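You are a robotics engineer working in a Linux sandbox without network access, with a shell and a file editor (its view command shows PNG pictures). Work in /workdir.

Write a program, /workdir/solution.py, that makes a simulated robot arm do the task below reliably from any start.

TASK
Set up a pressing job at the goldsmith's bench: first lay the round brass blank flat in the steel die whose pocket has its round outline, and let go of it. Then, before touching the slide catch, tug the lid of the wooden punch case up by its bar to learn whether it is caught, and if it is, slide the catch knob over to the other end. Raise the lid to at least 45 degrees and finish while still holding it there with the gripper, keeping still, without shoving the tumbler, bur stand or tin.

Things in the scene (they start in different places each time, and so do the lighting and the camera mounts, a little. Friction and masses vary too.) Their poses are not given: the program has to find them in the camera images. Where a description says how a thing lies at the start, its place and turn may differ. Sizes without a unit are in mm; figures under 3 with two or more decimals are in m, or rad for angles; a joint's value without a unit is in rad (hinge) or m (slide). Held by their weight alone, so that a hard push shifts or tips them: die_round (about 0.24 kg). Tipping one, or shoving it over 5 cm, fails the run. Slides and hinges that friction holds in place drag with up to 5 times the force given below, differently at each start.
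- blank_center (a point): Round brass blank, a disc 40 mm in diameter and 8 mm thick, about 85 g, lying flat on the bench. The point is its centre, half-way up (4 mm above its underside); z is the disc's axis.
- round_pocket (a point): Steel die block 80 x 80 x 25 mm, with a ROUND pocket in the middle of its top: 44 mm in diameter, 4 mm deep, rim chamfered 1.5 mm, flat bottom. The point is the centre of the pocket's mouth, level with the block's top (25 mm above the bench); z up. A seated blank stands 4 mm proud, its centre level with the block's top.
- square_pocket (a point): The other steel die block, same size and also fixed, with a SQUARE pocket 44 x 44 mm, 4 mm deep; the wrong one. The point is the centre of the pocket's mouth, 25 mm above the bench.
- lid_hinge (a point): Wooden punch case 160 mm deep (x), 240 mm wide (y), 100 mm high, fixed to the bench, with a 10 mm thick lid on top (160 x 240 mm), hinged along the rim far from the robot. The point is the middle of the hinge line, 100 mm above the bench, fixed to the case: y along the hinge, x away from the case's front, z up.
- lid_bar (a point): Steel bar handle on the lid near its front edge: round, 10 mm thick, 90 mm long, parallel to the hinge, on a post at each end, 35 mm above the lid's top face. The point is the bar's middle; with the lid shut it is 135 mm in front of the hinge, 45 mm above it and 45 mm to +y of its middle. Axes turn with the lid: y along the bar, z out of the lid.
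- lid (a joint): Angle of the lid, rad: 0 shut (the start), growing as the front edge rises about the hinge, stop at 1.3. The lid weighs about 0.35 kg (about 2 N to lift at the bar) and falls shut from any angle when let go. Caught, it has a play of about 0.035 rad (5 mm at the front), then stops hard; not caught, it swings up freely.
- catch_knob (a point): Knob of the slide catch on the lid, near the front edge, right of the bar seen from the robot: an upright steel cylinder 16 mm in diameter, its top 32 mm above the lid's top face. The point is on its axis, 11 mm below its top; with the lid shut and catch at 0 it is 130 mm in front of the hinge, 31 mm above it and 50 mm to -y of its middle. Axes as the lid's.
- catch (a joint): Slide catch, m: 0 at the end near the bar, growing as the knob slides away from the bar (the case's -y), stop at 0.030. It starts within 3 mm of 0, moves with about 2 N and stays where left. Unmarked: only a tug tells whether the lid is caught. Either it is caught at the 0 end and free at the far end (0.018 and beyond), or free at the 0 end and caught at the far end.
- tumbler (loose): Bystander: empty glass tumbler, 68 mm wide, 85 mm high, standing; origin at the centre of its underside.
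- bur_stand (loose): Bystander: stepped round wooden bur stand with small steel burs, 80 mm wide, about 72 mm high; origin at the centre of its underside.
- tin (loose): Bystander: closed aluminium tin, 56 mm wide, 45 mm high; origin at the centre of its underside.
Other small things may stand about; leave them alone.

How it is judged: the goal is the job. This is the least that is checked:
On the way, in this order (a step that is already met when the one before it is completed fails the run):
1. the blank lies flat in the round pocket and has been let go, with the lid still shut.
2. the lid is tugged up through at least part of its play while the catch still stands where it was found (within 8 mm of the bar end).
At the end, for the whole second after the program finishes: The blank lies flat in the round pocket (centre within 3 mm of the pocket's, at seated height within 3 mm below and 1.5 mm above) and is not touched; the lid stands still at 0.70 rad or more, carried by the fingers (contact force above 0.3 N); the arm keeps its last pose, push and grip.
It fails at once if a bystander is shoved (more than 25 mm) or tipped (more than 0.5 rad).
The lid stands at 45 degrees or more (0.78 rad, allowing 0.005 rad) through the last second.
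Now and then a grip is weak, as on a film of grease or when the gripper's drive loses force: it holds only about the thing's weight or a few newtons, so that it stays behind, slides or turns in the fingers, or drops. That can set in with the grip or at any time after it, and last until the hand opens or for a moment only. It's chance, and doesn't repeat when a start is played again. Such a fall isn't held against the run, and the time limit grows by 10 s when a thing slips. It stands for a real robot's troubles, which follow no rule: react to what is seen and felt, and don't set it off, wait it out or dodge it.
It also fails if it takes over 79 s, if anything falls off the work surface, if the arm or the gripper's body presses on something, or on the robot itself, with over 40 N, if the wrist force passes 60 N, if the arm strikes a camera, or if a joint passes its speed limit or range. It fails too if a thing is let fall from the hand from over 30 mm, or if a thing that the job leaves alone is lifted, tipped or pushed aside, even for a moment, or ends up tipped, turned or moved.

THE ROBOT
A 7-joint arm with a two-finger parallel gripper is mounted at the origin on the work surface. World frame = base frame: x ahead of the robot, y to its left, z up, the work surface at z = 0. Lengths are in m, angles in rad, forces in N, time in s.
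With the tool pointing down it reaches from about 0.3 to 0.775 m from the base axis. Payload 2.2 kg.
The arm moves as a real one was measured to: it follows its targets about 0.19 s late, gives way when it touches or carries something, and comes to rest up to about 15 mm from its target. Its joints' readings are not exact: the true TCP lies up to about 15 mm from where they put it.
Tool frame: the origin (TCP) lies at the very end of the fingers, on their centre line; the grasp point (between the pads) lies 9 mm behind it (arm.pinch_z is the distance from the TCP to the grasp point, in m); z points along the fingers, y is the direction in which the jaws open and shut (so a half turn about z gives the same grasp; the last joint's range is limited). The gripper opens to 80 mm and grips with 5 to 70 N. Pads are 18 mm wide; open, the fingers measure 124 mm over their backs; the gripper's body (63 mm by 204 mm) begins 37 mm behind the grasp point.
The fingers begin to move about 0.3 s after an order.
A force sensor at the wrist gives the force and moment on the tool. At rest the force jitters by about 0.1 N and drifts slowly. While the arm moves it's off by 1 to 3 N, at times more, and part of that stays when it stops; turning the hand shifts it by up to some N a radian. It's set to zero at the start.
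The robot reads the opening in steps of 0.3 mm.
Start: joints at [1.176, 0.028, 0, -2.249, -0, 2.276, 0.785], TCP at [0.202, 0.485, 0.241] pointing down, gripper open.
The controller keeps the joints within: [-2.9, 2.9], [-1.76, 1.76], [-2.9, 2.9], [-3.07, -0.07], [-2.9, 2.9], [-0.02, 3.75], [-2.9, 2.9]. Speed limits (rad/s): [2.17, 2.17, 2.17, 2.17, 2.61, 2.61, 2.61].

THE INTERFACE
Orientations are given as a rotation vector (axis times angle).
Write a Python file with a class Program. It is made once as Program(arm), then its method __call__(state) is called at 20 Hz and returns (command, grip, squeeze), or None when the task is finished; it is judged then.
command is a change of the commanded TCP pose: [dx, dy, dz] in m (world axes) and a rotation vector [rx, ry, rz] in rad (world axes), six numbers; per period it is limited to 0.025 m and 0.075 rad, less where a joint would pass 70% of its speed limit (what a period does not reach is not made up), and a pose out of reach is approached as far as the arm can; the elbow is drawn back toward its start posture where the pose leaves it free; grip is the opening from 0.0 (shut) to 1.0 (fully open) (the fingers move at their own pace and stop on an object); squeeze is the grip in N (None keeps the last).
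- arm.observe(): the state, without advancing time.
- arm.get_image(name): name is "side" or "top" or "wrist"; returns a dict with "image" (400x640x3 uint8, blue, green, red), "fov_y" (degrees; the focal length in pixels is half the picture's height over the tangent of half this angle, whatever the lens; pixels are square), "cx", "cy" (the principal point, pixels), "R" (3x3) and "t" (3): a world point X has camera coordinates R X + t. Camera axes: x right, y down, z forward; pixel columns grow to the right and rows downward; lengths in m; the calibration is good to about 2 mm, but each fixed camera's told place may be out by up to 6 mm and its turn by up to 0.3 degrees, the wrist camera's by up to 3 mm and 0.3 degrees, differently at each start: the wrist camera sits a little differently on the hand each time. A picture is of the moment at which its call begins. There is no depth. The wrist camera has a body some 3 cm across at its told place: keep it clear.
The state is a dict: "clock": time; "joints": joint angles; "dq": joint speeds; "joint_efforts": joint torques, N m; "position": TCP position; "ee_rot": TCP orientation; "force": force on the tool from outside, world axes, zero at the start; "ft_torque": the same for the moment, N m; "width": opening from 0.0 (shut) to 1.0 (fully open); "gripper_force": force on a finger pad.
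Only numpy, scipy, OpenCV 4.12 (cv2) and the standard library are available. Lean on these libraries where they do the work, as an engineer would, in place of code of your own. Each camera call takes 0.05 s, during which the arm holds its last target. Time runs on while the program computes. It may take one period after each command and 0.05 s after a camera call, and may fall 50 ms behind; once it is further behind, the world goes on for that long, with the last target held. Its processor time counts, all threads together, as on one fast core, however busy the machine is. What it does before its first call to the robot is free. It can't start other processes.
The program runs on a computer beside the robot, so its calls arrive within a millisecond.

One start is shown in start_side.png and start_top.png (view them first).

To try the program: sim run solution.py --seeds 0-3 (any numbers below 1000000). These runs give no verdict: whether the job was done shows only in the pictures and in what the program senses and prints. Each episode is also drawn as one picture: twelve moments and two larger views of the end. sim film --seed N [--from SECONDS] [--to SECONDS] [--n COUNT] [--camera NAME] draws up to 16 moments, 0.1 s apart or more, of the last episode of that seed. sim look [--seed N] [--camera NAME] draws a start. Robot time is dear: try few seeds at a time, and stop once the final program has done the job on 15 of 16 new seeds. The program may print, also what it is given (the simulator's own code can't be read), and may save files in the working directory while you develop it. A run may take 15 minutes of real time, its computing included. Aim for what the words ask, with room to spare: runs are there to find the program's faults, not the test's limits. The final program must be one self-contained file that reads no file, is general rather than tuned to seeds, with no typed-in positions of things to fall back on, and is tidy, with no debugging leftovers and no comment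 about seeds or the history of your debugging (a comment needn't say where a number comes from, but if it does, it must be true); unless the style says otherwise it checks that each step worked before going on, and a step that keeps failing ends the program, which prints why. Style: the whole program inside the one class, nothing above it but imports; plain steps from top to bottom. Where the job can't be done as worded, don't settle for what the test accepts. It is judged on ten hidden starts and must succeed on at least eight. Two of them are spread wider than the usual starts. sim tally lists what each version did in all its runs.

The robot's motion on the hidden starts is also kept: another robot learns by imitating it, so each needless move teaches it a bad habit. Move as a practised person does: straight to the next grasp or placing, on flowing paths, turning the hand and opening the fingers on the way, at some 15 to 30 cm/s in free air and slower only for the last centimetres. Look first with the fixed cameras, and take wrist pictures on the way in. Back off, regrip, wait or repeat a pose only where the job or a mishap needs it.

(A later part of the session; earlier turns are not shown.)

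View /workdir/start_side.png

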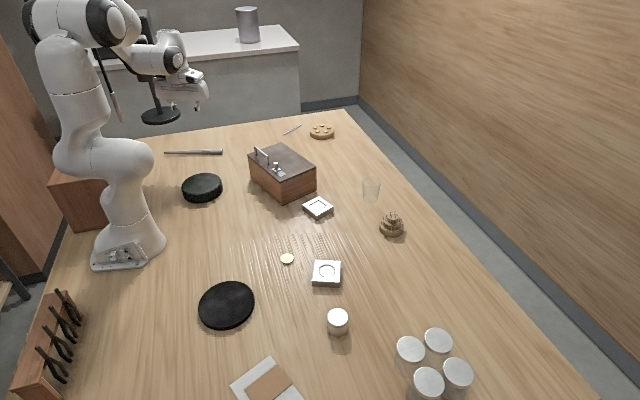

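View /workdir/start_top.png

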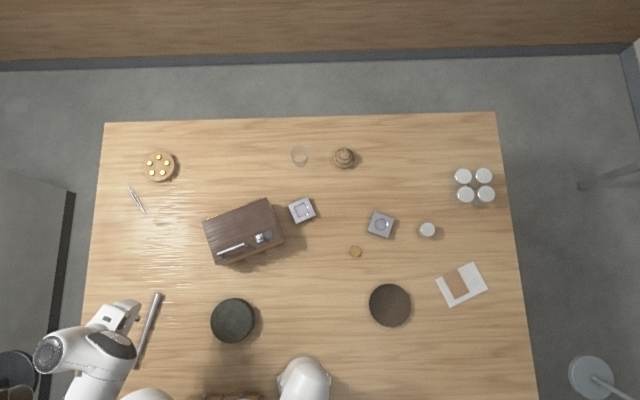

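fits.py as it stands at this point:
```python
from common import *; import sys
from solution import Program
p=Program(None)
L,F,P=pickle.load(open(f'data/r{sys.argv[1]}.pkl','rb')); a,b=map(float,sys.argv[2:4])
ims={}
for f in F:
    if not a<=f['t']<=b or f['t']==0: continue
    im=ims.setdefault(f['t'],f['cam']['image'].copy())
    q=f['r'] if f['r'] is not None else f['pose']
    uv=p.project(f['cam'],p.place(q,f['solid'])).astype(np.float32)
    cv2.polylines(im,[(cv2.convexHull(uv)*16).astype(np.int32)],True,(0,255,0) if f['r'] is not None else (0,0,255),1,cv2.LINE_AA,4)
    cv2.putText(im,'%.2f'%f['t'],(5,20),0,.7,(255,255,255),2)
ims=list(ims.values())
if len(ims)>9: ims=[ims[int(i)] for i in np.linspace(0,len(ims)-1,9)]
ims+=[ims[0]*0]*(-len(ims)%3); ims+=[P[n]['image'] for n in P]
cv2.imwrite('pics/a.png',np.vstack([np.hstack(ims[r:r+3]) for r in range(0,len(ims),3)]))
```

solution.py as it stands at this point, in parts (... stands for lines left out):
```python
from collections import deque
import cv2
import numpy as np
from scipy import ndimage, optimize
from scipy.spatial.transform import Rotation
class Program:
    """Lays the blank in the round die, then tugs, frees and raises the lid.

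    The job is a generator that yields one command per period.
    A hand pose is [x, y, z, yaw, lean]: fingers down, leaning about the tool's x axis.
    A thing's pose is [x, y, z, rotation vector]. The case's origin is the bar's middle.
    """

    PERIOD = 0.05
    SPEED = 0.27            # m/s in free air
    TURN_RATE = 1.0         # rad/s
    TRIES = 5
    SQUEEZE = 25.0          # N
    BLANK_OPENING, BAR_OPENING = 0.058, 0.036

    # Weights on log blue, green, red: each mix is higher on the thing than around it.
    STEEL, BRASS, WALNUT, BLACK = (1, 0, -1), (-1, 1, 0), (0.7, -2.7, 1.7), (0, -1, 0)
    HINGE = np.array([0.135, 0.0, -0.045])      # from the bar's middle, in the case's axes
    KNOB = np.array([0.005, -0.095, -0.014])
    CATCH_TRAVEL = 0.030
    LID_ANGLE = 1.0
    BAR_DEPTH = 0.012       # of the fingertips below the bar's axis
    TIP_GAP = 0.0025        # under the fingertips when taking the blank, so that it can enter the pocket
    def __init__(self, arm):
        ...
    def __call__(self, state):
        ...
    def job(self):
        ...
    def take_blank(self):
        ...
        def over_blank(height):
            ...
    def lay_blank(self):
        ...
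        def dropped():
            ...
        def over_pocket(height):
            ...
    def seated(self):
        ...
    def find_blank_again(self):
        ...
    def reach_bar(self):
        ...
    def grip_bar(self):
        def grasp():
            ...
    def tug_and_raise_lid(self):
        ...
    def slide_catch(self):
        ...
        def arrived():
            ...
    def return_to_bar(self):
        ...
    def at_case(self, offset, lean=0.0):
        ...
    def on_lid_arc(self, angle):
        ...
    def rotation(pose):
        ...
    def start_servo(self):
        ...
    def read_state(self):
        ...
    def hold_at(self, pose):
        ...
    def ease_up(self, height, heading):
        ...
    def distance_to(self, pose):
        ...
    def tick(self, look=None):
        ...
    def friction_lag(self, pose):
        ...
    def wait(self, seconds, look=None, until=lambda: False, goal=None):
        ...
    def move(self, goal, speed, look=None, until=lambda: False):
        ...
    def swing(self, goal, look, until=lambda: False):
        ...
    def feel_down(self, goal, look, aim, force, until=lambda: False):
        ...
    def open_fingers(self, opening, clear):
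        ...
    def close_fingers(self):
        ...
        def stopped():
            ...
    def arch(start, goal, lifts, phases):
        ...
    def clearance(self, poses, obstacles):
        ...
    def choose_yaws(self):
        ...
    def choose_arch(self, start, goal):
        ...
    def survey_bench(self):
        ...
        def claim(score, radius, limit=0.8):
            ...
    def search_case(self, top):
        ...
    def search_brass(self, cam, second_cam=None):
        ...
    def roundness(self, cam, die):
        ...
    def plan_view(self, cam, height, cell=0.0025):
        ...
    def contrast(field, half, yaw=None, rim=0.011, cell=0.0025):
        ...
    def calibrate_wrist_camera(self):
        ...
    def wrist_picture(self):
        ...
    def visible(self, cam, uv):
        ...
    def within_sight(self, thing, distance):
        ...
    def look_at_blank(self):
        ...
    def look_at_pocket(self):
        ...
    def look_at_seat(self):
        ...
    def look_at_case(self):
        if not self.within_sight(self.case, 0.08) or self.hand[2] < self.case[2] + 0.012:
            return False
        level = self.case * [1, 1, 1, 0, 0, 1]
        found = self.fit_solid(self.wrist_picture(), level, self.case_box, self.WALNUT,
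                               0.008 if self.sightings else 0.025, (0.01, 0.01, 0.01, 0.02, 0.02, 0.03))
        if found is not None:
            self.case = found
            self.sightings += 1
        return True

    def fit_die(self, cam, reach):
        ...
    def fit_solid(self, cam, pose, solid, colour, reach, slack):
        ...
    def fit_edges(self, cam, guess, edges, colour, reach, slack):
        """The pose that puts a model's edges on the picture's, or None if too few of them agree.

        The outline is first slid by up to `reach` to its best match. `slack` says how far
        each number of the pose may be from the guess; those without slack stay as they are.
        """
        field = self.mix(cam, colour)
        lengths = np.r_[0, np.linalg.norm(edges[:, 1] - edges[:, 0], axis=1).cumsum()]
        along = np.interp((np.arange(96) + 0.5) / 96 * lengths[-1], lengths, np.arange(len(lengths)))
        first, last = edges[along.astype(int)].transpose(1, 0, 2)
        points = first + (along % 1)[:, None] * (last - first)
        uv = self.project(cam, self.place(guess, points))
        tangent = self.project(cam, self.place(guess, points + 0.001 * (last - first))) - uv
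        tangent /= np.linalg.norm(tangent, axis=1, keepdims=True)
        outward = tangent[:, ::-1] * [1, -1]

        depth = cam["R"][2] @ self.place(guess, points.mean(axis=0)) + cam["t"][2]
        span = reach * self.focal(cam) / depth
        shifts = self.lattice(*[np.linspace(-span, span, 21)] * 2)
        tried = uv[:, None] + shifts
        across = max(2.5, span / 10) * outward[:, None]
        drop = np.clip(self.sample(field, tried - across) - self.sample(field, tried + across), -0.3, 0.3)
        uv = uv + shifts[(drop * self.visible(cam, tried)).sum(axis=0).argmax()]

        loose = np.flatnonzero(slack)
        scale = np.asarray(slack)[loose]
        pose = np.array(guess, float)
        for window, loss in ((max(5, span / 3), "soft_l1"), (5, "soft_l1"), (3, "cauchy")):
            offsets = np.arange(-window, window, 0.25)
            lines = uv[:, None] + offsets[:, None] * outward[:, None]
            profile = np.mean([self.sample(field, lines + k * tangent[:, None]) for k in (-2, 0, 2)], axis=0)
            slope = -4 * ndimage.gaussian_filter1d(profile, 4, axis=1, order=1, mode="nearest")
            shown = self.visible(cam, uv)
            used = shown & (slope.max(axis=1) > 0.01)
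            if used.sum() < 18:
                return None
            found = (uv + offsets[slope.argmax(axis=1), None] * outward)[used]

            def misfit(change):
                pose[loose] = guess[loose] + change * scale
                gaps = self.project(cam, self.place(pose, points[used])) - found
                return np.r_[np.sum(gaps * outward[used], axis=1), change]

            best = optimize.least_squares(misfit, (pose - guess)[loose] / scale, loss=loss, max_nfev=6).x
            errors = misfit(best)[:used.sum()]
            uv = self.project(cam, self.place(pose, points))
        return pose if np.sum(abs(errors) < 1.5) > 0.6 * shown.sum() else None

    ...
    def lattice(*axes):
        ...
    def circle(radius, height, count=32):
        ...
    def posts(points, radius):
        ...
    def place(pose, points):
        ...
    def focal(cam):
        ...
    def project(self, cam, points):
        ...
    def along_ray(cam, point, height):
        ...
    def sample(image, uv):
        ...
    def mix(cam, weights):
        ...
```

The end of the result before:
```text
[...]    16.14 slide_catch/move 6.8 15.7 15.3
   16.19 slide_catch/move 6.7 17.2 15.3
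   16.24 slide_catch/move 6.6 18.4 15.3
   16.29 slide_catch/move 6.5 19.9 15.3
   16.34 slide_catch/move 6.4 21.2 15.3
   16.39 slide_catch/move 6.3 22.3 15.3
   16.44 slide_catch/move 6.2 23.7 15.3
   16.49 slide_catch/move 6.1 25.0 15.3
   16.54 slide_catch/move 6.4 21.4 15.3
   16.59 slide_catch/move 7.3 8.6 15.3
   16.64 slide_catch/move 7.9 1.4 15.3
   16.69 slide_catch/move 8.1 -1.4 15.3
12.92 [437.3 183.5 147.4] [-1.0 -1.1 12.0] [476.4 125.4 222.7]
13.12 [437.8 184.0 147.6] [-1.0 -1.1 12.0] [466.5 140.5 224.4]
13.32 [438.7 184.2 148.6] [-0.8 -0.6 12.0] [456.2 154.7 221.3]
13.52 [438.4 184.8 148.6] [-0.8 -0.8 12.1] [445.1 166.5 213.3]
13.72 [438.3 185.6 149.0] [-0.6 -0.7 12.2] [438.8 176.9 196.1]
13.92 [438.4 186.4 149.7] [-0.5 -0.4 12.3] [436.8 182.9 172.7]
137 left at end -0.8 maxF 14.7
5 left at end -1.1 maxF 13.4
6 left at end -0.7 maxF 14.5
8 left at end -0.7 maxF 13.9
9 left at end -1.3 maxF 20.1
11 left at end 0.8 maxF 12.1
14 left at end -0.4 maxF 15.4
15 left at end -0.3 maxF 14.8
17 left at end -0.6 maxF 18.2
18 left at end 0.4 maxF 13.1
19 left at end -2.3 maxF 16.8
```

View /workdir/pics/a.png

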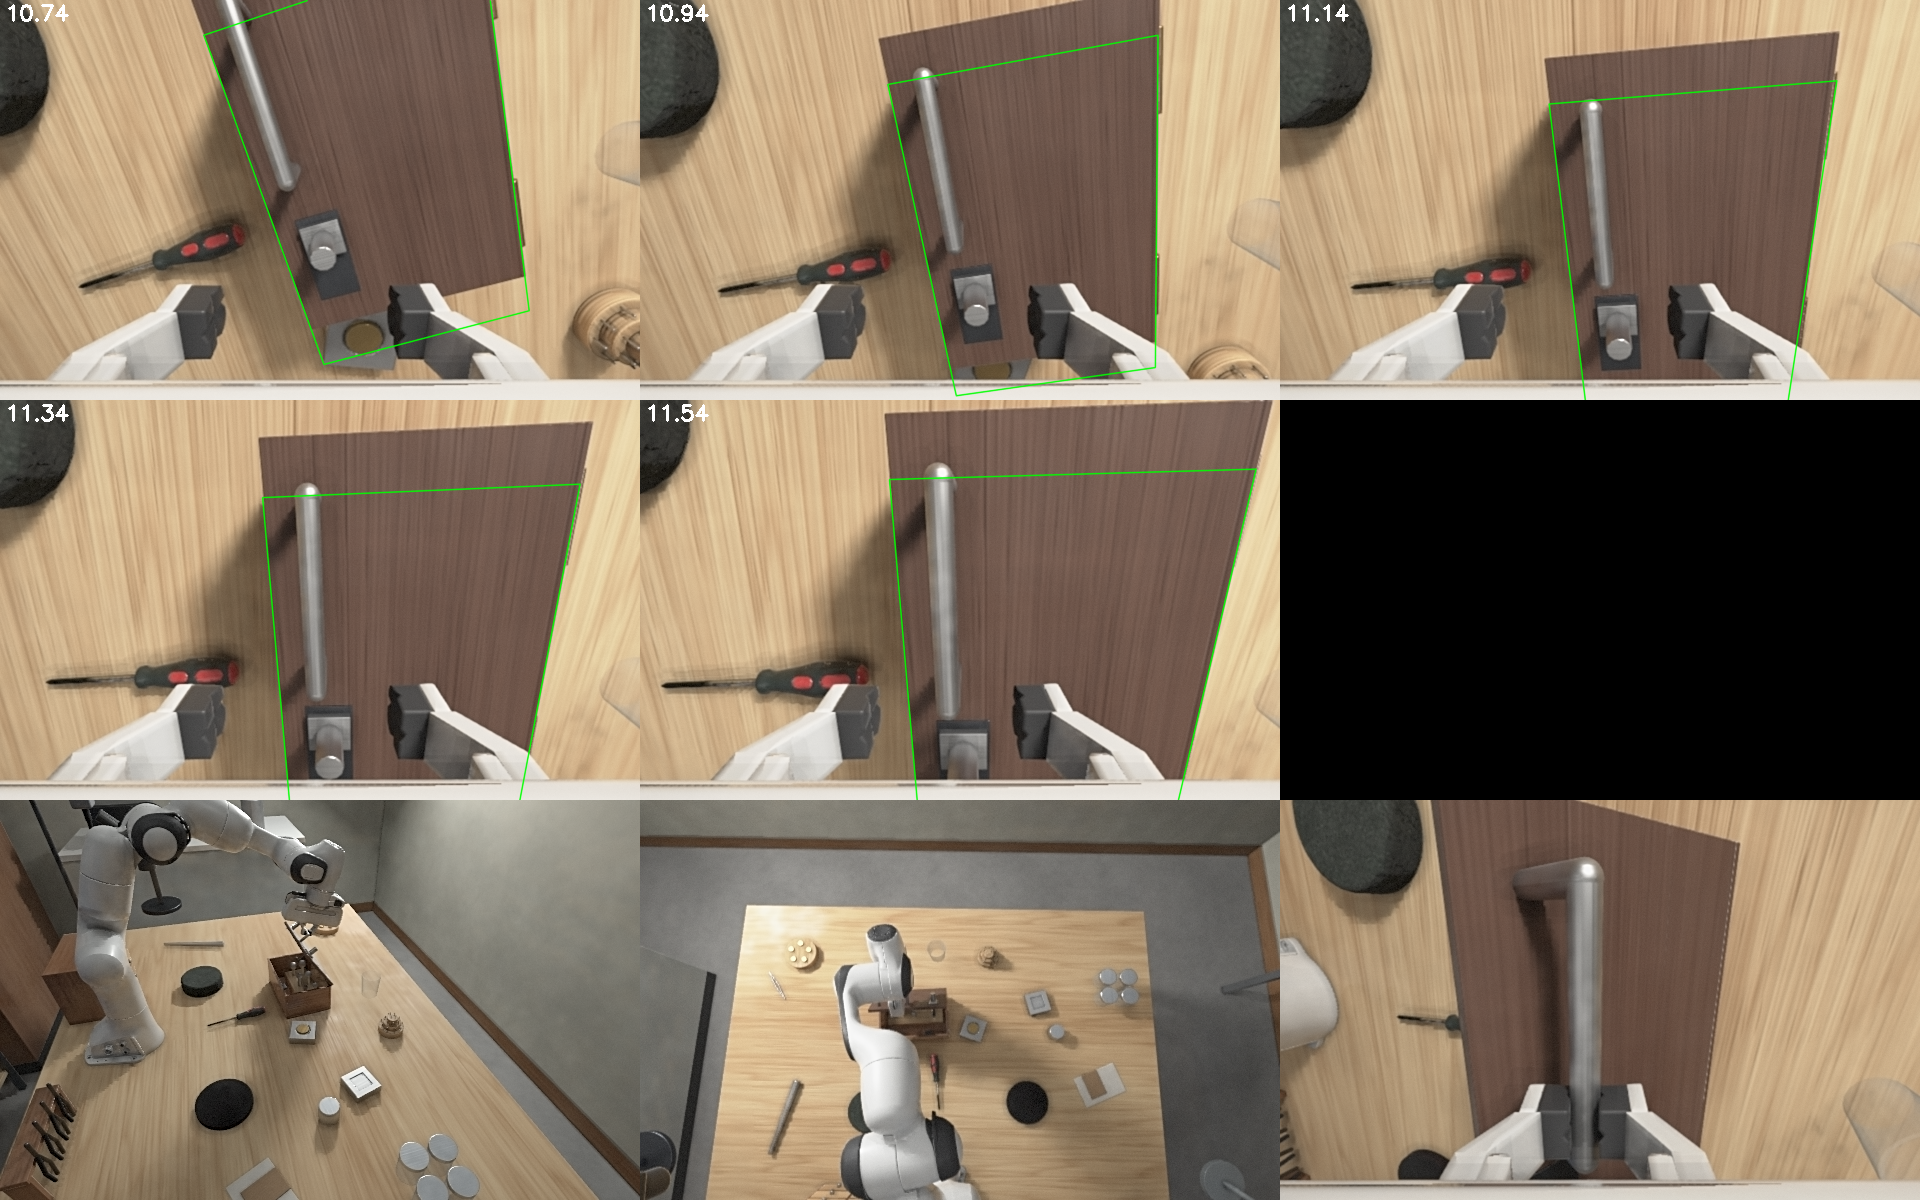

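```bash
cd /workdir && cat common.py; cat t7.py | head -60; python3 - <<'P'
import pickle,numpy as np,glob,re
np.set_printoptions(precision=1,suppress=True,linewidth=220,floatmode='fixed')
from scipy.spatial.transform import Rotation as Ro
for sd in [114,137,108,139]+list(range(2,20)):
    L,F,P=pickle.load(open(f'data/r{sd}.pkl','rb'))
    C=[f for f in F if f['colour'][0]==0.7]
    top=[f for f in C if f['t']<1]; W=[f for f in C if f['t']>1]
    ok=[f for f in W if f['r'] is not None]
    R=Ro.from_rotvec([0,0,ok[-1]['r'][5]]).inv()
    print(sd,len(top),'rough->top',R.apply((top[-1]['r']-top[-1]['pose'])[:3])*1000 if top and top[-1]['r'] is not None else None,'drift',R.apply((W[0]['pose']-top[-1]['r'])[:3])*1000 if top and top[-1]['r'] is not None else None,'guess->final',R.apply((ok[-1]['r']-W[0]['pose'])[:3])*1000, 'first->final',R.apply((ok[-1]['r']-ok[0]['r'])[:3])*1000)
P
python3 fits.py 114 0 1
```

View /workdir/pics/a.png

```text
import numpy as np, pickle, cv2
def load(i): return pickle.load(open(f'/workdir/data/s{i}.pkl','rb'))
def proj(c,X):
    X=np.asarray(X,float); f=200/np.tan(np.radians(c['fov_y'])/2)
    p=X@c['R'].T+c['t']; return p[...,:2]/p[...,2:]*f+[c['cx'],c['cy']]
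def ortho(c,z,x0=0.2,x1=0.9,y0=-0.5,y1=0.55,res=0.002):
    xs=np.arange(x1,x0,-res); ys=np.arange(y1,y0,-res)
    X,Y=np.meshgrid(xs,ys,indexing='ij')
    uv=proj(c,np.stack([X,Y,X*0+z],-1)).astype(np.float32)
    return cv2.remap(c['image'],uv[...,0],uv[...,1],cv2.INTER_CUBIC)
from common import *; import time, sys, glob
from solution import Program
np.set_printoptions(precision=3,suppress=True,linewidth=200)
class A:
    def __init__(s,d): s.d=d
    def get_image(s,n): return s.d[n]
    def observe(s): return s.d['st']
ims=[]
ids=eval(sys.argv[1]) if len(sys.argv)>1 else range(24)
for i in ids:
    d=load(i); p=Program(A(d)); p.state=d['st']; p.start_servo(); t=time.time(); p.held=None
    rr=[]; o=p.roundness
    p.roundness=lambda c,x:(rr.append(o(c,x)),rr[-1])[1]
    p.survey_bench(); t1=time.time()-t; p.calibrate_wrist_camera(); t=time.time()
    a,b=p.choose_yaws(); t2=time.time()-t
    P=np.r_[p.blank[:2],0,a,0]; D=np.r_[p.die[:3],b,0]; t=time.time()
    ar=[p.choose_arch(p.lead,P+[0,0,.01,0,0]),p.choose_arch(P,D+[0,0,.009,0,0]),p.choose_arch(D+[0,0,.075,0,0],p.at_case([0,0,.02]))]; t3=time.time()-t
    print(i,np.array([t1,t2,t3]),'round',np.array(rr),'yaw',np.degrees([a,b]).round(),'room',p.clearance(P[None],np.r_[p.obstacles,p.die_posts]),p.clearance(D[None],p.obstacles),np.ravel(ar),p.camera_shift*1000,len(p.obstacles),round(p.search_brass(d['top'],d['side'])[1],3))
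    im=cv2.resize(d['top']['image'],None,fx=2,fy=2,interpolation=cv2.INTER_CUBIC)
    U=lambda X:(proj(d['top'],X)*2+.5).round().astype(np.int32)
    for q in p.obstacles: cv2.polylines(im,[U(p.circle(q[3],q[2])+[q[0],q[1],0])],True,(0,0,255))
    for H,c in((P,(255,0,0)),(D,(0,200,0))):
        f=np.r_[H[:3],0,0,H[3]]
        cv2.polylines(im,[U(p.place(f,np.array([[1,1,0],[1,-1,0],[-1,-1,0],[-1,1,0]])*[.032,.102,0])),U(p.place(f,p.circle(.02,0)+[.066,0,0])),U(p.place(f,p.circle(.02,0)))],True,c)
    ims.append(im[230:630,370:1010])
ims+=[ims[0]*0]*(-len(ims)%12)
for k in range(len(ims)//12): cv2.imwrite(f'pics/m{k}.png',np.vstack([np.hstack(ims[12*k+3*r:12*k+3*r+3]) for r in range(4)]))
114 1 rough->top [ 2.6 -1.1  0.0] drift [ 7.4 -5.4  1.9] guess->final [  2.3 -22.7   3.6] first->final [-0.1  7.3 -0.1]
137 1 rough->top [0.9 5.2 0.0] drift [10.4 -5.3  9.3] guess->final [ 4.6 -4.6 -4.5] first->final [1.6 2.6 2.4]
108 1 rough->top [1.0 1.6 0.0] drift [-1.9 -7.2 11.0] guess->final [11.8  3.6 -5.8] first->final [1.0 2.5 2.3]
139 1 rough->top [3.7 7.2 0.0] drift [ 1.3  2.7 10.6] guess->final [ 2.4 -3.9 -5.7] first->final [0.6 2.7 2.2]
2 1 rough->top [6.9 4.9 0.0] drift [-0.2 -4.1  0.0] guess->final [ 1.1 -0.4  4.4] first->final [0.0 0.0 0.0]
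3 1 rough->top [ 3.9 -0.1  0.0] drift [-4.2 -3.8  0.0] guess->final [ 8.2 -0.8  4.0] first->final [2.9 1.8 1.9]
4 1 rough->top [3.8 1.2 0.0] drift [5.3 3.4 0.0] guess->final [ 4.0 -9.5  2.8] first->final [ 0.4  3.6 -1.0]
5 1 rough->top [4.6 0.4 0.0] drift [-1.1 -8.6  0.0] guess->final [9.1 4.6 4.4] first->final [1.8 1.0 0.7]
6 1 rough->top [9.5 3.3 0.0] drift [ 7.1 -8.7  0.0] guess->final [1.1 3.3 5.8] first->final [0.3 2.8 0.2]
7 1 rough->top [6.4 5.8 0.0] drift [  0.0 -13.6   8.1] guess->final [ 4.8 10.8 -6.6] first->final [-0.5  4.5 -1.7]
8 1 rough->top [3.1 1.0 0.0] drift [ 9.4 -7.7  0.6] guess->final [0.5 6.8 4.1] first->final [1.7 1.2 2.8]
9 1 rough->top [7.2 0.6 0.0] drift [  2.8 -10.3   3.6] guess->final [-5.3  7.7  0.3] first->final [3.2 0.9 1.2]
10 1 rough->top [ 4.6 -7.4  0.0] drift [ -2.3 -11.5   1.7] guess->final [5.0 3.5 2.9] first->final [2.4 1.9 2.2]
11 1 rough->top [ 0.6 13.0  0.0] drift [12.4  3.9  3.1] guess->final [ 5.7 -7.1  2.8] first->final [0.7 0.9 0.6]
12 1 rough->top [3.4 9.4 0.0] drift [ 9.0 -9.1  8.8] guess->final [ 1.6  2.3 -3.3] first->final [0.9 2.3 2.4]
13 1 rough->top [4.6 4.8 0.0] drift [-0.3 -6.3  6.1] guess->final [-1.4 -2.2 -0.7] first->final [1.6 2.3 2.8]
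14 1 rough->top [6.5 0.2 0.0] drift [ -4.3 -14.4   3.7] guess->final [6.1 1.4 0.5] first->final [3.9 3.0 1.0]
15 1 rough->top [4.6 8.8 0.0] drift [ 5.3 -9.6  5.3] guess->final [ 1.4  0.2 -1.0] first->final [ 1.2 -2.8  0.9]
16 1 rough->top [11.3  5.8  0.0] drift [10.7  0.4  5.9] guess->final [ 3.5 -3.1 -0.2] first->final [1.0 2.6 3.0]
17 1 rough->top [12.9  2.9  0.0] drift [  9.6 -10.2   4.8] guess->final [-5.8 -0.1 -5.5] first->final [-0.6  3.3 -4.3]
18 1 rough->top [5.0 6.1 0.0] drift [ 5.0 -8.8  6.8] guess->final [ 2.5  1.9 -1.2] first->final [ 1.5 -0.4  2.7]
19 1 rough->top [4.7 7.7 0.0] drift [  4.7 -10.0   2.6] guess->final [1.8 4.1 4.4] first->final [5.4 3.4 7.3]
Traceback (most recent call last):
  File "/workdir/fits.py", line 15, in <module>
    ims+=[ims[0]*0]*(-len(ims)%3); ims+=[P[n]['image'] for n in P]
          ~~~^^^
IndexError: list index out of range
```

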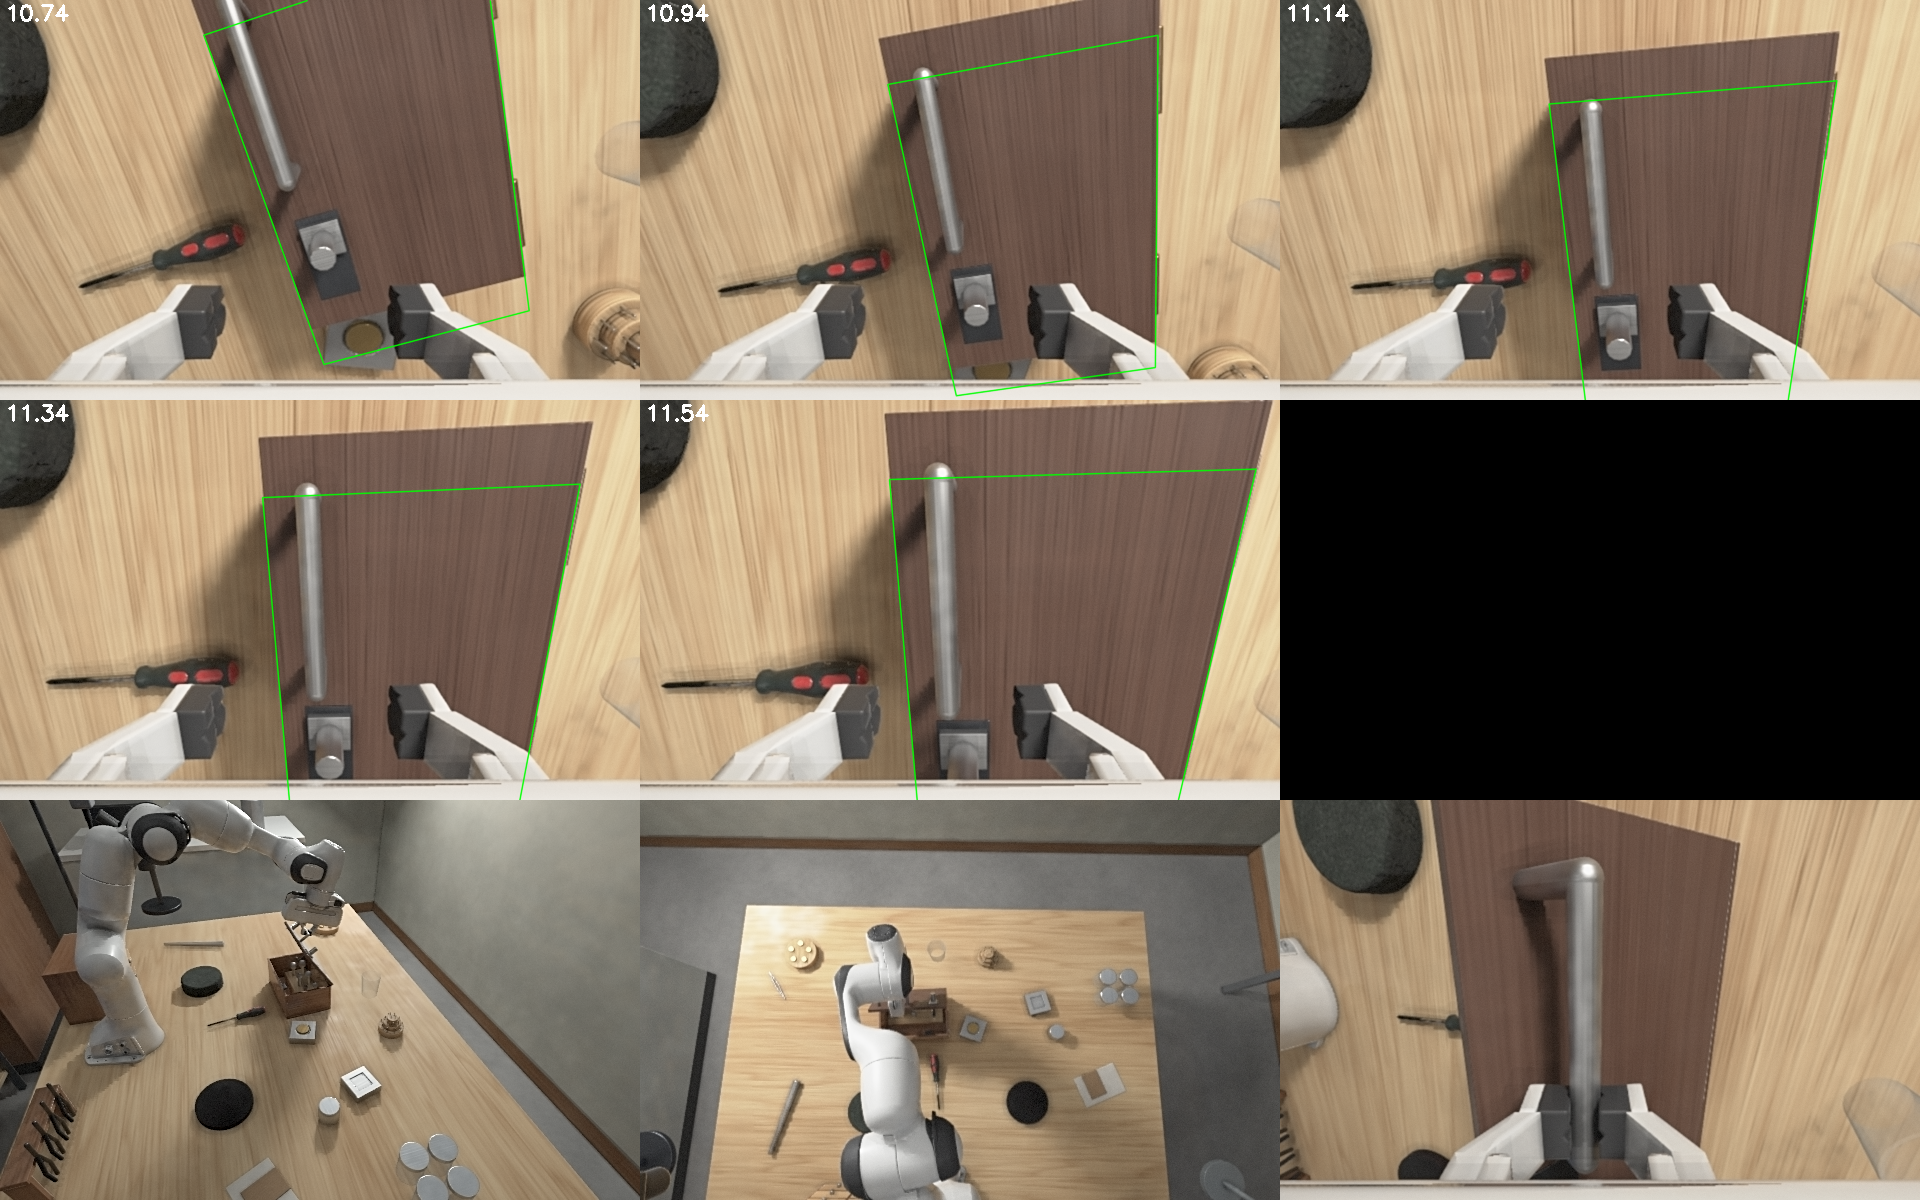

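```bash
cd /workdir && cp solution.py old_sol.py && python3 - <<'P'
s=open('solution.py').read()
s=s.replace('''        uv = uv + shifts[(drop * self.visible(cam, tried)).sum(axis=0).argmax()]
''','''        uv = uv + shifts[(drop * self.visible(cam, tried))[self.visible(cam, uv)].sum(axis=0).argmax()]
''')
s=s.replace('''        return pose if np.sum(abs(errors) < 1.5) > 0.6 * shown.sum() else None
''','''        agreeing = outward[used][abs(errors) < 1.5]
        pinned = np.linalg.eigvalsh(agreeing.T @ agreeing)[0]       # points' worth in the weakest direction
        self.pinned = pinned
        return pose if len(agreeing) > 0.6 * shown.sum() and pinned > 0 else None
''')
s=s.replace('''        found = self.fit_solid(self.wrist_picture(), level, self.case_box, self.WALNUT,
                               0.008 if self.sightings else 0.025, (0.01, 0.01, 0.01, 0.02, 0.02, 0.03))''','''        found = self.fit_solid(self.wrist_picture(), level, self.case_box, self.WALNUT,
                               0.025, (0.01, 0.01, 0.01, 0.02, 0.02, 0.03))''')
open('solution.py','w').write(s)
P
cat > t20.py <<'P'
import pickle,numpy as np,collections
from solution import Program
np.set_printoptions(precision=1,suppress=True,linewidth=220,floatmode='fixed')
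from scipy.spatial.transform import Rotation as Ro
p=Program(None); pin=collections.defaultdict(list)
for sd in [114,137,108,139]+list(range(3,20)):
    L,F,P=pickle.load(open(f'data/r{sd}.pkl','rb'))
    cur=None; o=''
    for f in F:
        p.held=f['held']; p.pinned=-1
        k={(1,0,-1):'die',(-1,1,0):'blank'}.get(f['colour'],'case')
        if k=='case' and f['t']>1:
            if cur is None: cur=f['pose']
            r=p.fit_solid(f['cam'],cur*[1,1,1,0,0,1],f['solid'],f['colour'],.025,f['slack'])
            if r is not None: cur=r
            o+=f" | {p.pinned:.0f} "+('None' if r is None else str((r-f['r'])[:3]*1000) if f['r'] is not None else 'new')
        else:
            r=p.fit_solid(f['cam'],f['pose'],f['solid'],f['colour'],f['reach'],f['slack'])
            if (r is None)!=(f['r'] is None) or (r is not None and np.linalg.norm((r-f['r'])[:3])>.001): print('   diff',sd,k,round(f['t'],2),r is None,f['r'] is None, None if r is None or f['r'] is None else (r-f['r'])[:3]*1000)
        if r is not None: pin[k+('W' if 'jaws' in f['cam'] else 'T')].append(p.pinned)
    print(sd,o)
for k,v in pin.items(): print(k,len(v),np.percentile(v,[0,1,5,20,50]))
P
python3 t20.py
```

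```text
114  | 9 [-4.0 31.4 -2.9] | 16 [-2.7 24.9 -2.0] | 19 [-2.6 25.1 -2.3] | 20 [-2.8 27.7 -1.8] | 11 [-2.6 26.0 -1.4]
137  | 24 [0.0 0.0 0.0] | 18 [-0.0 -0.0 -0.0] | 15 [-0.0 -0.0  0.0] | 15 [ 0.1 -0.0  0.1] | 20 [0.1 0.0 0.2] | 20 [-0.1 -0.0 -0.1]
108  | 17 [0.0 0.0 0.0] | 9 [ 0.1 -0.0  0.1] | 18 [-0.0  0.0 -0.0] | 19 [ 0.1 -0.0  0.1] | 19 [ 0.0 -0.0  0.1]
   diff 139 blank 7.09 True False None
139  | 14 [0.0 0.0 0.0] | 18 [0.0 0.0 0.0] | 20 [0.2 0.1 0.4] | 20 [0.0 0.0 0.0]
Traceback (most recent call last):
  File "/workdir/t20.py", line 18, in <module>
    r=p.fit_solid(f['cam'],f['pose'],f['solid'],f['colour'],f['reach'],f['slack'])
  File "/workdir/solution.py", line 707, in fit_solid
    return self.fit_edges(cam, pose, np.stack([corners, np.roll(corners, -1, 0)], 1), colour, reach, slack)
           ~~~~~~~~~~~~~~^^^^^^^^^^^^^^^^^^^^^^^^^^^^^^^^^^^^^^^^^^^^^^^^^^^^^^^^^^^^^^^^^^^^^^^^^^^^^^^^^^
  File "/workdir/solution.py", line 731, in fit_edges
    uv = uv + shifts[(drop * self.visible(cam, tried))[self.visible(cam, uv)].sum(axis=0).argmax()]
                             ~~~~~~~~~~~~^^^^^^^^^^^^
  File "/workdir/solution.py", line 642, in visible
    left, right = cam["jaws"]
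    ^^^^^^^^^^^
ValueError: too many values to unpack (expected 2)
```

```bash
cd /workdir && sed -i "s/    cur=None; o=''/    cur=None; o=''\n    if any('jaws' in f['cam'] and len(f['cam']['jaws'])!=2 for f in F): continue/" t20.py && python3 t20.py
```

```text
114  | 9 [-4.0 31.4 -2.9] | 16 [-2.7 24.9 -2.0] | 19 [-2.6 25.1 -2.3] | 20 [-2.8 27.7 -1.8] | 11 [-2.6 26.0 -1.4]
137  | 24 [0.0 0.0 0.0] | 18 [-0.0 -0.0 -0.0] | 15 [-0.0 -0.0  0.0] | 15 [ 0.1 -0.0  0.1] | 20 [0.1 0.0 0.2] | 20 [-0.1 -0.0 -0.1]
108  | 17 [0.0 0.0 0.0] | 9 [ 0.1 -0.0  0.1] | 18 [-0.0  0.0 -0.0] | 19 [ 0.1 -0.0  0.1] | 19 [ 0.0 -0.0  0.1]
   diff 139 blank 7.09 True False None
139  | 14 [0.0 0.0 0.0] | 18 [0.0 0.0 0.0] | 20 [0.2 0.1 0.4] | 20 [0.0 0.0 0.0]
7  | 15 [-0.1 -0.0  0.0] | 18 [ 0.0 -0.1  0.1] | 20 [ 0.2 -0.0  0.3] | 20 [ 0.1 -0.7  3.4] | 20 [ 0.9 -0.3  4.2]
8  | 12 [0.0 0.0 0.0] | 8 [ 0.0 -0.1  0.1] | 20 [-0.1 -0.0 -0.1] | 20 [0.1 0.1 0.3] | 20 [-0.0 -0.0 -0.1]
9  | 11 [0.0 0.0 0.0] | 12 [-0.0 -0.0  0.0] | 20 [-0.0  0.0  0.0] | 20 [-0.0 -0.0  0.0] | 20 [-0.0 -0.0 -0.0]
10  | 9 [0.0 0.0 0.0] | 20 [0.0 0.0 0.0] | 19 [0.0 0.0 0.0] | 19 [-0.0 -0.0 -0.0]
11  | 12 [0.0 0.0 0.0] | 20 [0.2 0.1 0.2] | 20 [-0.4 -0.1 -0.6] | 20 [-0.0 -0.0 -0.0] | 19 [0.0 0.0 0.0] | 18 [0.0 0.0 0.0] | 19 [-0.0  0.0  0.0]
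12  | 16 [0.0 0.0 0.0] | 20 [ 0.0 -0.0  0.0] | 20 [0.1 0.0 0.1] | 20 [ 0.1 -0.0  0.1] | 19 [ 0.0 -0.0  0.1] | 14 [ 7.9 -2.1  0.0] | 16 [17.3 -3.8 -4.3] | 15 [25.4 -4.7 -8.2]
13  | 15 [0.0 0.0 0.0] | 20 [0.1 0.0 0.2] | 19 [-0.1 -0.0 -0.1] | 19 [0.0 0.0 0.0] | 19 [-0.0 -0.0 -0.1] | 19 [ 0.0 -0.0 -0.0] | 19 [ 0.0 -0.0  0.1]
14  | 10 [0.0 0.0 0.0] | 20 [-0.0  0.0 -0.0] | 19 [-0.1  0.0 -0.1] | 19 [0.0 0.0 0.0] | 20 [0.0 0.1 0.2] | 19 [-0.0  0.0  0.0] | 19 [0.0 0.0 0.0] | 19 [-0.0 -0.0  0.0]
15  | 11 [0.0 0.0 0.0] | 20 [-0.4  0.1 -0.7] | 20 [-0.1  0.0 -0.3] | 20 [0.0 0.0 0.0] | 20 [ 0.1 -0.0  0.1] | 19 [-0.0 -0.0 -0.0] | 19 [-0.0  0.0 -0.0] | 19 [ 0.0 -0.0  0.0]
16  | 13 [0.0 0.0 0.0] | 19 [ 0.0 -0.0  0.0] | 20 [-0.1  0.0 -0.1] | 20 [ 0.0  0.0 -0.0] | 15 [1.2 0.1 2.1] | 19 [0.1 0.0 0.1] | 19 [ 0.0 -0.0  0.0]
17  | 13 [0.0 0.0 0.0] | 20 [-0.1  0.0 -0.2] | 20 [ 0.3 -0.0  0.4] | 20 [ 0.3 -1.0  5.1] | 19 [ 0.1 -1.3  3.3] | 15 [ 1.3 -0.2  3.8] | 17 [ 1.6 -0.7  5.8]
18  | 14 [0.0 0.0 0.0] | 20 [0.0 0.0 0.0] | 20 [-0.0  0.0 -0.1] | 20 [-0.0  0.0 -0.0]
19  | 12 [0.0 0.0 0.0] | 27 [-1.8 -2.5  0.9] | 20 [ 0.0 -0.0  0.0] | 20 [-2.2 -1.2 -1.7]
caseT 17 [31.7 31.8 31.9 34.0 36.7]
dieT 50 [28.2 30.3 34.7 45.8 46.7]
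blankW 316 [ 9.5 11.9 13.2 16.3 40.0]
dieW 164 [12.7 14.5 19.8 23.7 24.2]
caseW 99 [ 7.6  8.6 10.5 14.7 19.4]
```

```bash
cd /workdir && cat > t21.py <<'P'
import pickle,numpy as np,cv2,sys
from solution import Program
p=Program(None); ims=[]
for sd,idx in ((12,(5,6,7)),(17,(3,4,6)),(7,(2,3,4))):
    L,F,P=pickle.load(open(f'data/r{sd}.pkl','rb')); cur=None
    for i,f in enumerate([f for f in F if f['colour'][0]==.7 and f['t']>1]):
        if cur is None: cur=f['pose']
        r=p.fit_solid(f['cam'],cur*[1,1,1,0,0,1],f['solid'],f['colour'],.025,f['slack'])
        if r is not None: cur=r
        if i in idx:
            im=f['cam']['image'].copy()
            for q,c in((f['r'],(0,255,0)),(r,(0,0,255))):
                if q is not None:
                    cv2.polylines(im,[cv2.convexHull(p.project(f['cam'],p.place(q,f['solid'])).round().astype(np.int32))],True,c)
                    cv2.polylines(im,[p.project(f['cam'],p.place(q,[[0,-.045,0],[0,.045,0]])).round().astype(np.int32)],True,c)
            cv2.putText(im,f"{sd} {f['t']:.1f} {np.degrees(f['r'][3:]).round(1)} {np.degrees(r[3:]).round(1)}",(5,20),0,.5,(255,255,255)); ims.append(im)
cv2.imwrite('pics/a.png',np.vstack([np.hstack(ims[3*r:3*r+3]) for r in range(3)]))
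P
python3 t21.py
```

View /workdir/pics/a.png

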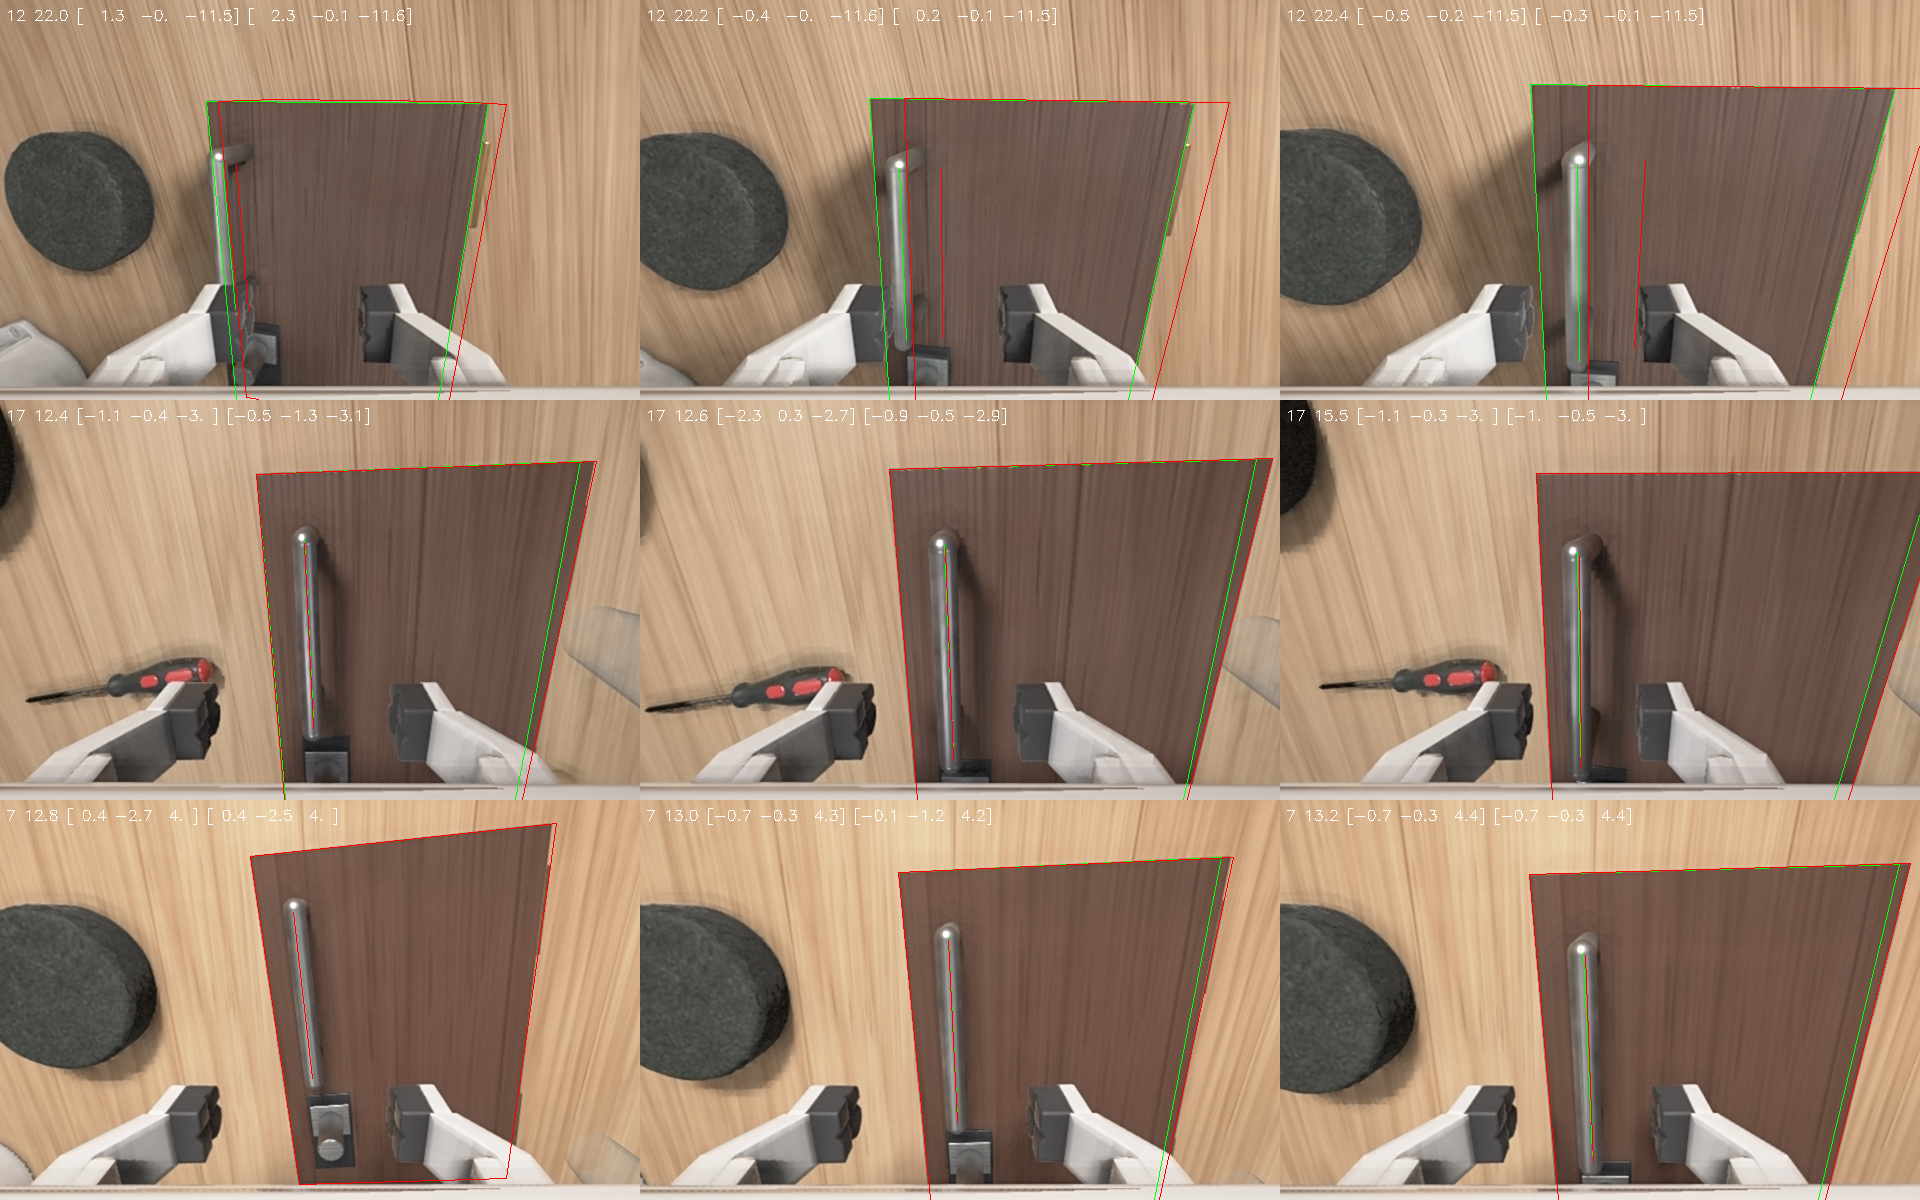

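```bash
cd /workdir && python3 - <<'P'
s=open('solution.py').read()
s=s.replace('''            used = shown & (slope.max(axis=1) > 0.01)
''','''            strength = slope.max(axis=1) * shown
            used = strength > max(0.01, self.REL * np.sort(strength)[-12])
''').replace("    PERIOD = 0.05\n","    PERIOD = 0.05\n    REL = 0.0\n")
open('solution.py','w').write(s)
P
cat > t22.py <<'P'
import pickle,numpy as np,cv2,sys
from solution import Program
from multiprocessing import Pool
cv2.setNumThreads(1)
p=Program(None); D=[]
for sd in [114,137,108,139]+list(range(7,20)):
    L,F,P=pickle.load(open(f'data/r{sd}.pkl','rb'))
    W=[f for f in F if f['colour'][0]==.7 and f['t']>1 and f['r'] is not None]
    t=np.median([f['r'] for f in W],axis=0)*[1,1,1,0,0,1]
    if sd==114: t[:3]+=[-.0026,.026,-.002]
    if sd in(7,17): t[2]+=.002
    D+=[(sd,f,t) for f in W]
def run(a):
    mix,rel,reach=a; p.REL=rel; rng=np.random.default_rng(0); E=[]; no=0; bad=[]
    for sd,f,t in D:
        for k in range(3):
            g=t+rng.uniform(-1,1,6)*[.014,.014,.007,0,0,.03]
            r=p.fit_solid(f['cam'],g,f['solid'],mix,reach,f['slack'])
            if r is None: no+=1
            else:
                E.append((r-t)[:3]*1000)
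                if abs(E[-1]).max()>6: bad.append(sd)
    E=np.array(E); return a,'none',no,'bad',bad,'rms',np.sqrt((E**2).mean(0)).round(1)
for r in Pool().imap(run,[(m,rel,.025) for m in((.7,-2.7,1.7),(1.4,-2.7,1.),(2.2,-2.7,.2),(1.4,-2.7,.8),(.7,-2.7,1.4)) for rel in(0,.25,.4)]): print(len(D)*3,*r)
P
OMP_NUM_THREADS=1 OPENBLAS_NUM_THREADS=1 python3 t22.py
```

```text
297 ((0.7, -2.7, 1.7), 0, 0.025) none 0 bad [114, 114, 114, 137, 137, 137, 137, 108, 139, 7, 11, 11, 11, 11, 12, 12, 12, 12, 12, 12, 13, 13, 14, 14, 14, 14, 14, 15, 15, 15, 16, 16, 16, 16, 16, 16, 16, 17, 17, 17, 17, 18, 18, 19] rms [4.7 3.7 3.8]
297 ((0.7, -2.7, 1.7), 0.25, 0.025) none 3 bad [114, 114, 137, 137, 137, 108, 139, 11, 11, 12, 12, 12, 12, 12, 12, 13, 13, 14, 14, 14, 14, 14, 15, 15, 16, 16, 16, 16, 16, 16, 16, 17, 17, 18, 19] rms [4.5 3.3 2.8]
297 ((0.7, -2.7, 1.7), 0.4, 0.025) none 4 bad [114, 114, 137, 137, 137, 108, 139, 11, 11, 11, 12, 12, 12, 12, 13, 13, 14, 14, 14, 14, 15, 15, 15, 16, 16, 16, 16, 16, 16, 16, 17, 18, 18, 18, 19] rms [4.4 3.2 2.4]
297 ((1.4, -2.7, 1.0), 0, 0.025) none 0 bad [114, 114, 114, 137, 137, 137, 137, 108, 139, 7, 8, 11, 11, 12, 13, 14, 14, 14, 14, 15, 15, 15, 16, 16, 16, 16, 16, 17, 17, 17, 18, 18, 19] rms [1.5 4.4 2.4]
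297 ((1.4, -2.7, 1.0), 0.25, 0.025) none 0 bad [114, 114, 114, 137, 137, 137, 137, 108, 139, 139, 7, 8, 11, 12, 13, 14, 14, 14, 14, 15, 15, 16, 16, 16, 16, 16, 16, 17, 17, 18, 18, 18, 19] rms [1.4 3.8 2.5]
297 ((1.4, -2.7, 1.0), 0.4, 0.025) none 2 bad [114, 114, 137, 137, 137, 137, 108, 139, 139, 7, 8, 11, 14, 15, 15, 16, 16, 16, 16, 16, 16, 17, 17, 18, 18, 19] rms [1.3 3.1 1.9]
297 ((2.2, -2.7, 0.2), 0, 0.025) none 0 bad [114, 114, 114, 114, 137, 137, 108, 139, 139, 7, 8, 8, 8, 11, 13, 14, 14, 14, 14, 14, 14, 15, 15, 16, 16, 16, 16, 16, 16, 16, 17, 17, 18, 18, 19, 19] rms [2.7 5.4 2.9]
297 ((2.2, -2.7, 0.2), 0.25, 0.025) none 0 bad [114, 114, 114, 114, 137, 137, 108, 139, 139, 7, 8, 8, 10, 11, 13, 14, 14, 14, 14, 14, 14, 15, 15, 15, 16, 16, 16, 16, 16, 16, 17, 17, 18, 18, 18, 19, 19] rms [2.7 5.4 2.4]
297 ((2.2, -2.7, 0.2), 0.4, 0.025) none 0 bad [114, 114, 114, 114, 137, 137, 108, 139, 139, 7, 8, 8, 10, 11, 14, 14, 14, 14, 14, 14, 15, 15, 15, 16, 16, 16, 16, 17, 17, 18, 18, 18, 19, 19] rms [2.3 5.2 2.2]
297 ((1.4, -2.7, 0.8), 0, 0.025) none 1 bad [114, 114, 114, 137, 137, 108, 139, 7, 10, 11, 12, 13, 13, 14, 14, 14, 15, 15, 15, 15, 16, 16, 16, 16, 16, 16, 17, 18, 18, 18, 19] rms [1.7 3.8 3. ]
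297 ((1.4, -2.7, 0.8), 0.25, 0.025) none 1 bad [114, 114, 114, 137, 137, 108, 139, 7, 11, 12, 13, 14, 14, 14, 15, 16, 16, 16, 16, 16, 16, 16, 17, 17, 18, 18, 18, 19] rms [1.7 3.5 2.6]
297 ((1.4, -2.7, 0.8), 0.4, 0.025) none 1 bad [114, 114, 114, 114, 137, 137, 108, 139, 7, 11, 12, 12, 13, 13, 14, 14, 15, 15, 15, 16, 16, 16, 16, 16, 16, 16, 17, 18, 18, 18, 19] rms [1.7 3.2 2.4]
297 ((0.7, -2.7, 1.4), 0, 0.025) none 0 bad [114, 114, 114, 114, 137, 137, 108, 139, 7, 8, 10, 11, 11, 12, 12, 12, 13, 13, 14, 14, 14, 14, 15, 15, 15, 15, 16, 16, 16, 16, 16, 16, 16, 16, 17, 17, 17, 17, 17, 18, 18, 18, 19] rms [3.6 4.  3.8]
297 ((0.7, -2.7, 1.4), 0.25, 0.025) none 1 bad [114, 114, 114, 137, 137, 108, 139, 8, 8, 11, 12, 12, 12, 13, 14, 14, 14, 14, 15, 15, 16, 16, 16, 16, 16, 16, 16, 16, 16, 17, 17, 18, 18, 18, 19] rms [3.5 3.4 4. ]
297 ((0.7, -2.7, 1.4), 0.4, 0.025) none 6 bad [114, 114, 114, 137, 137, 137, 108, 139, 8, 8, 11, 12, 12, 12, 13, 13, 14, 14, 14, 15, 15, 15, 16, 16, 16, 16, 16, 16, 16, 16, 17, 18, 18, 19] rms [3.6 3.  2.8]
```

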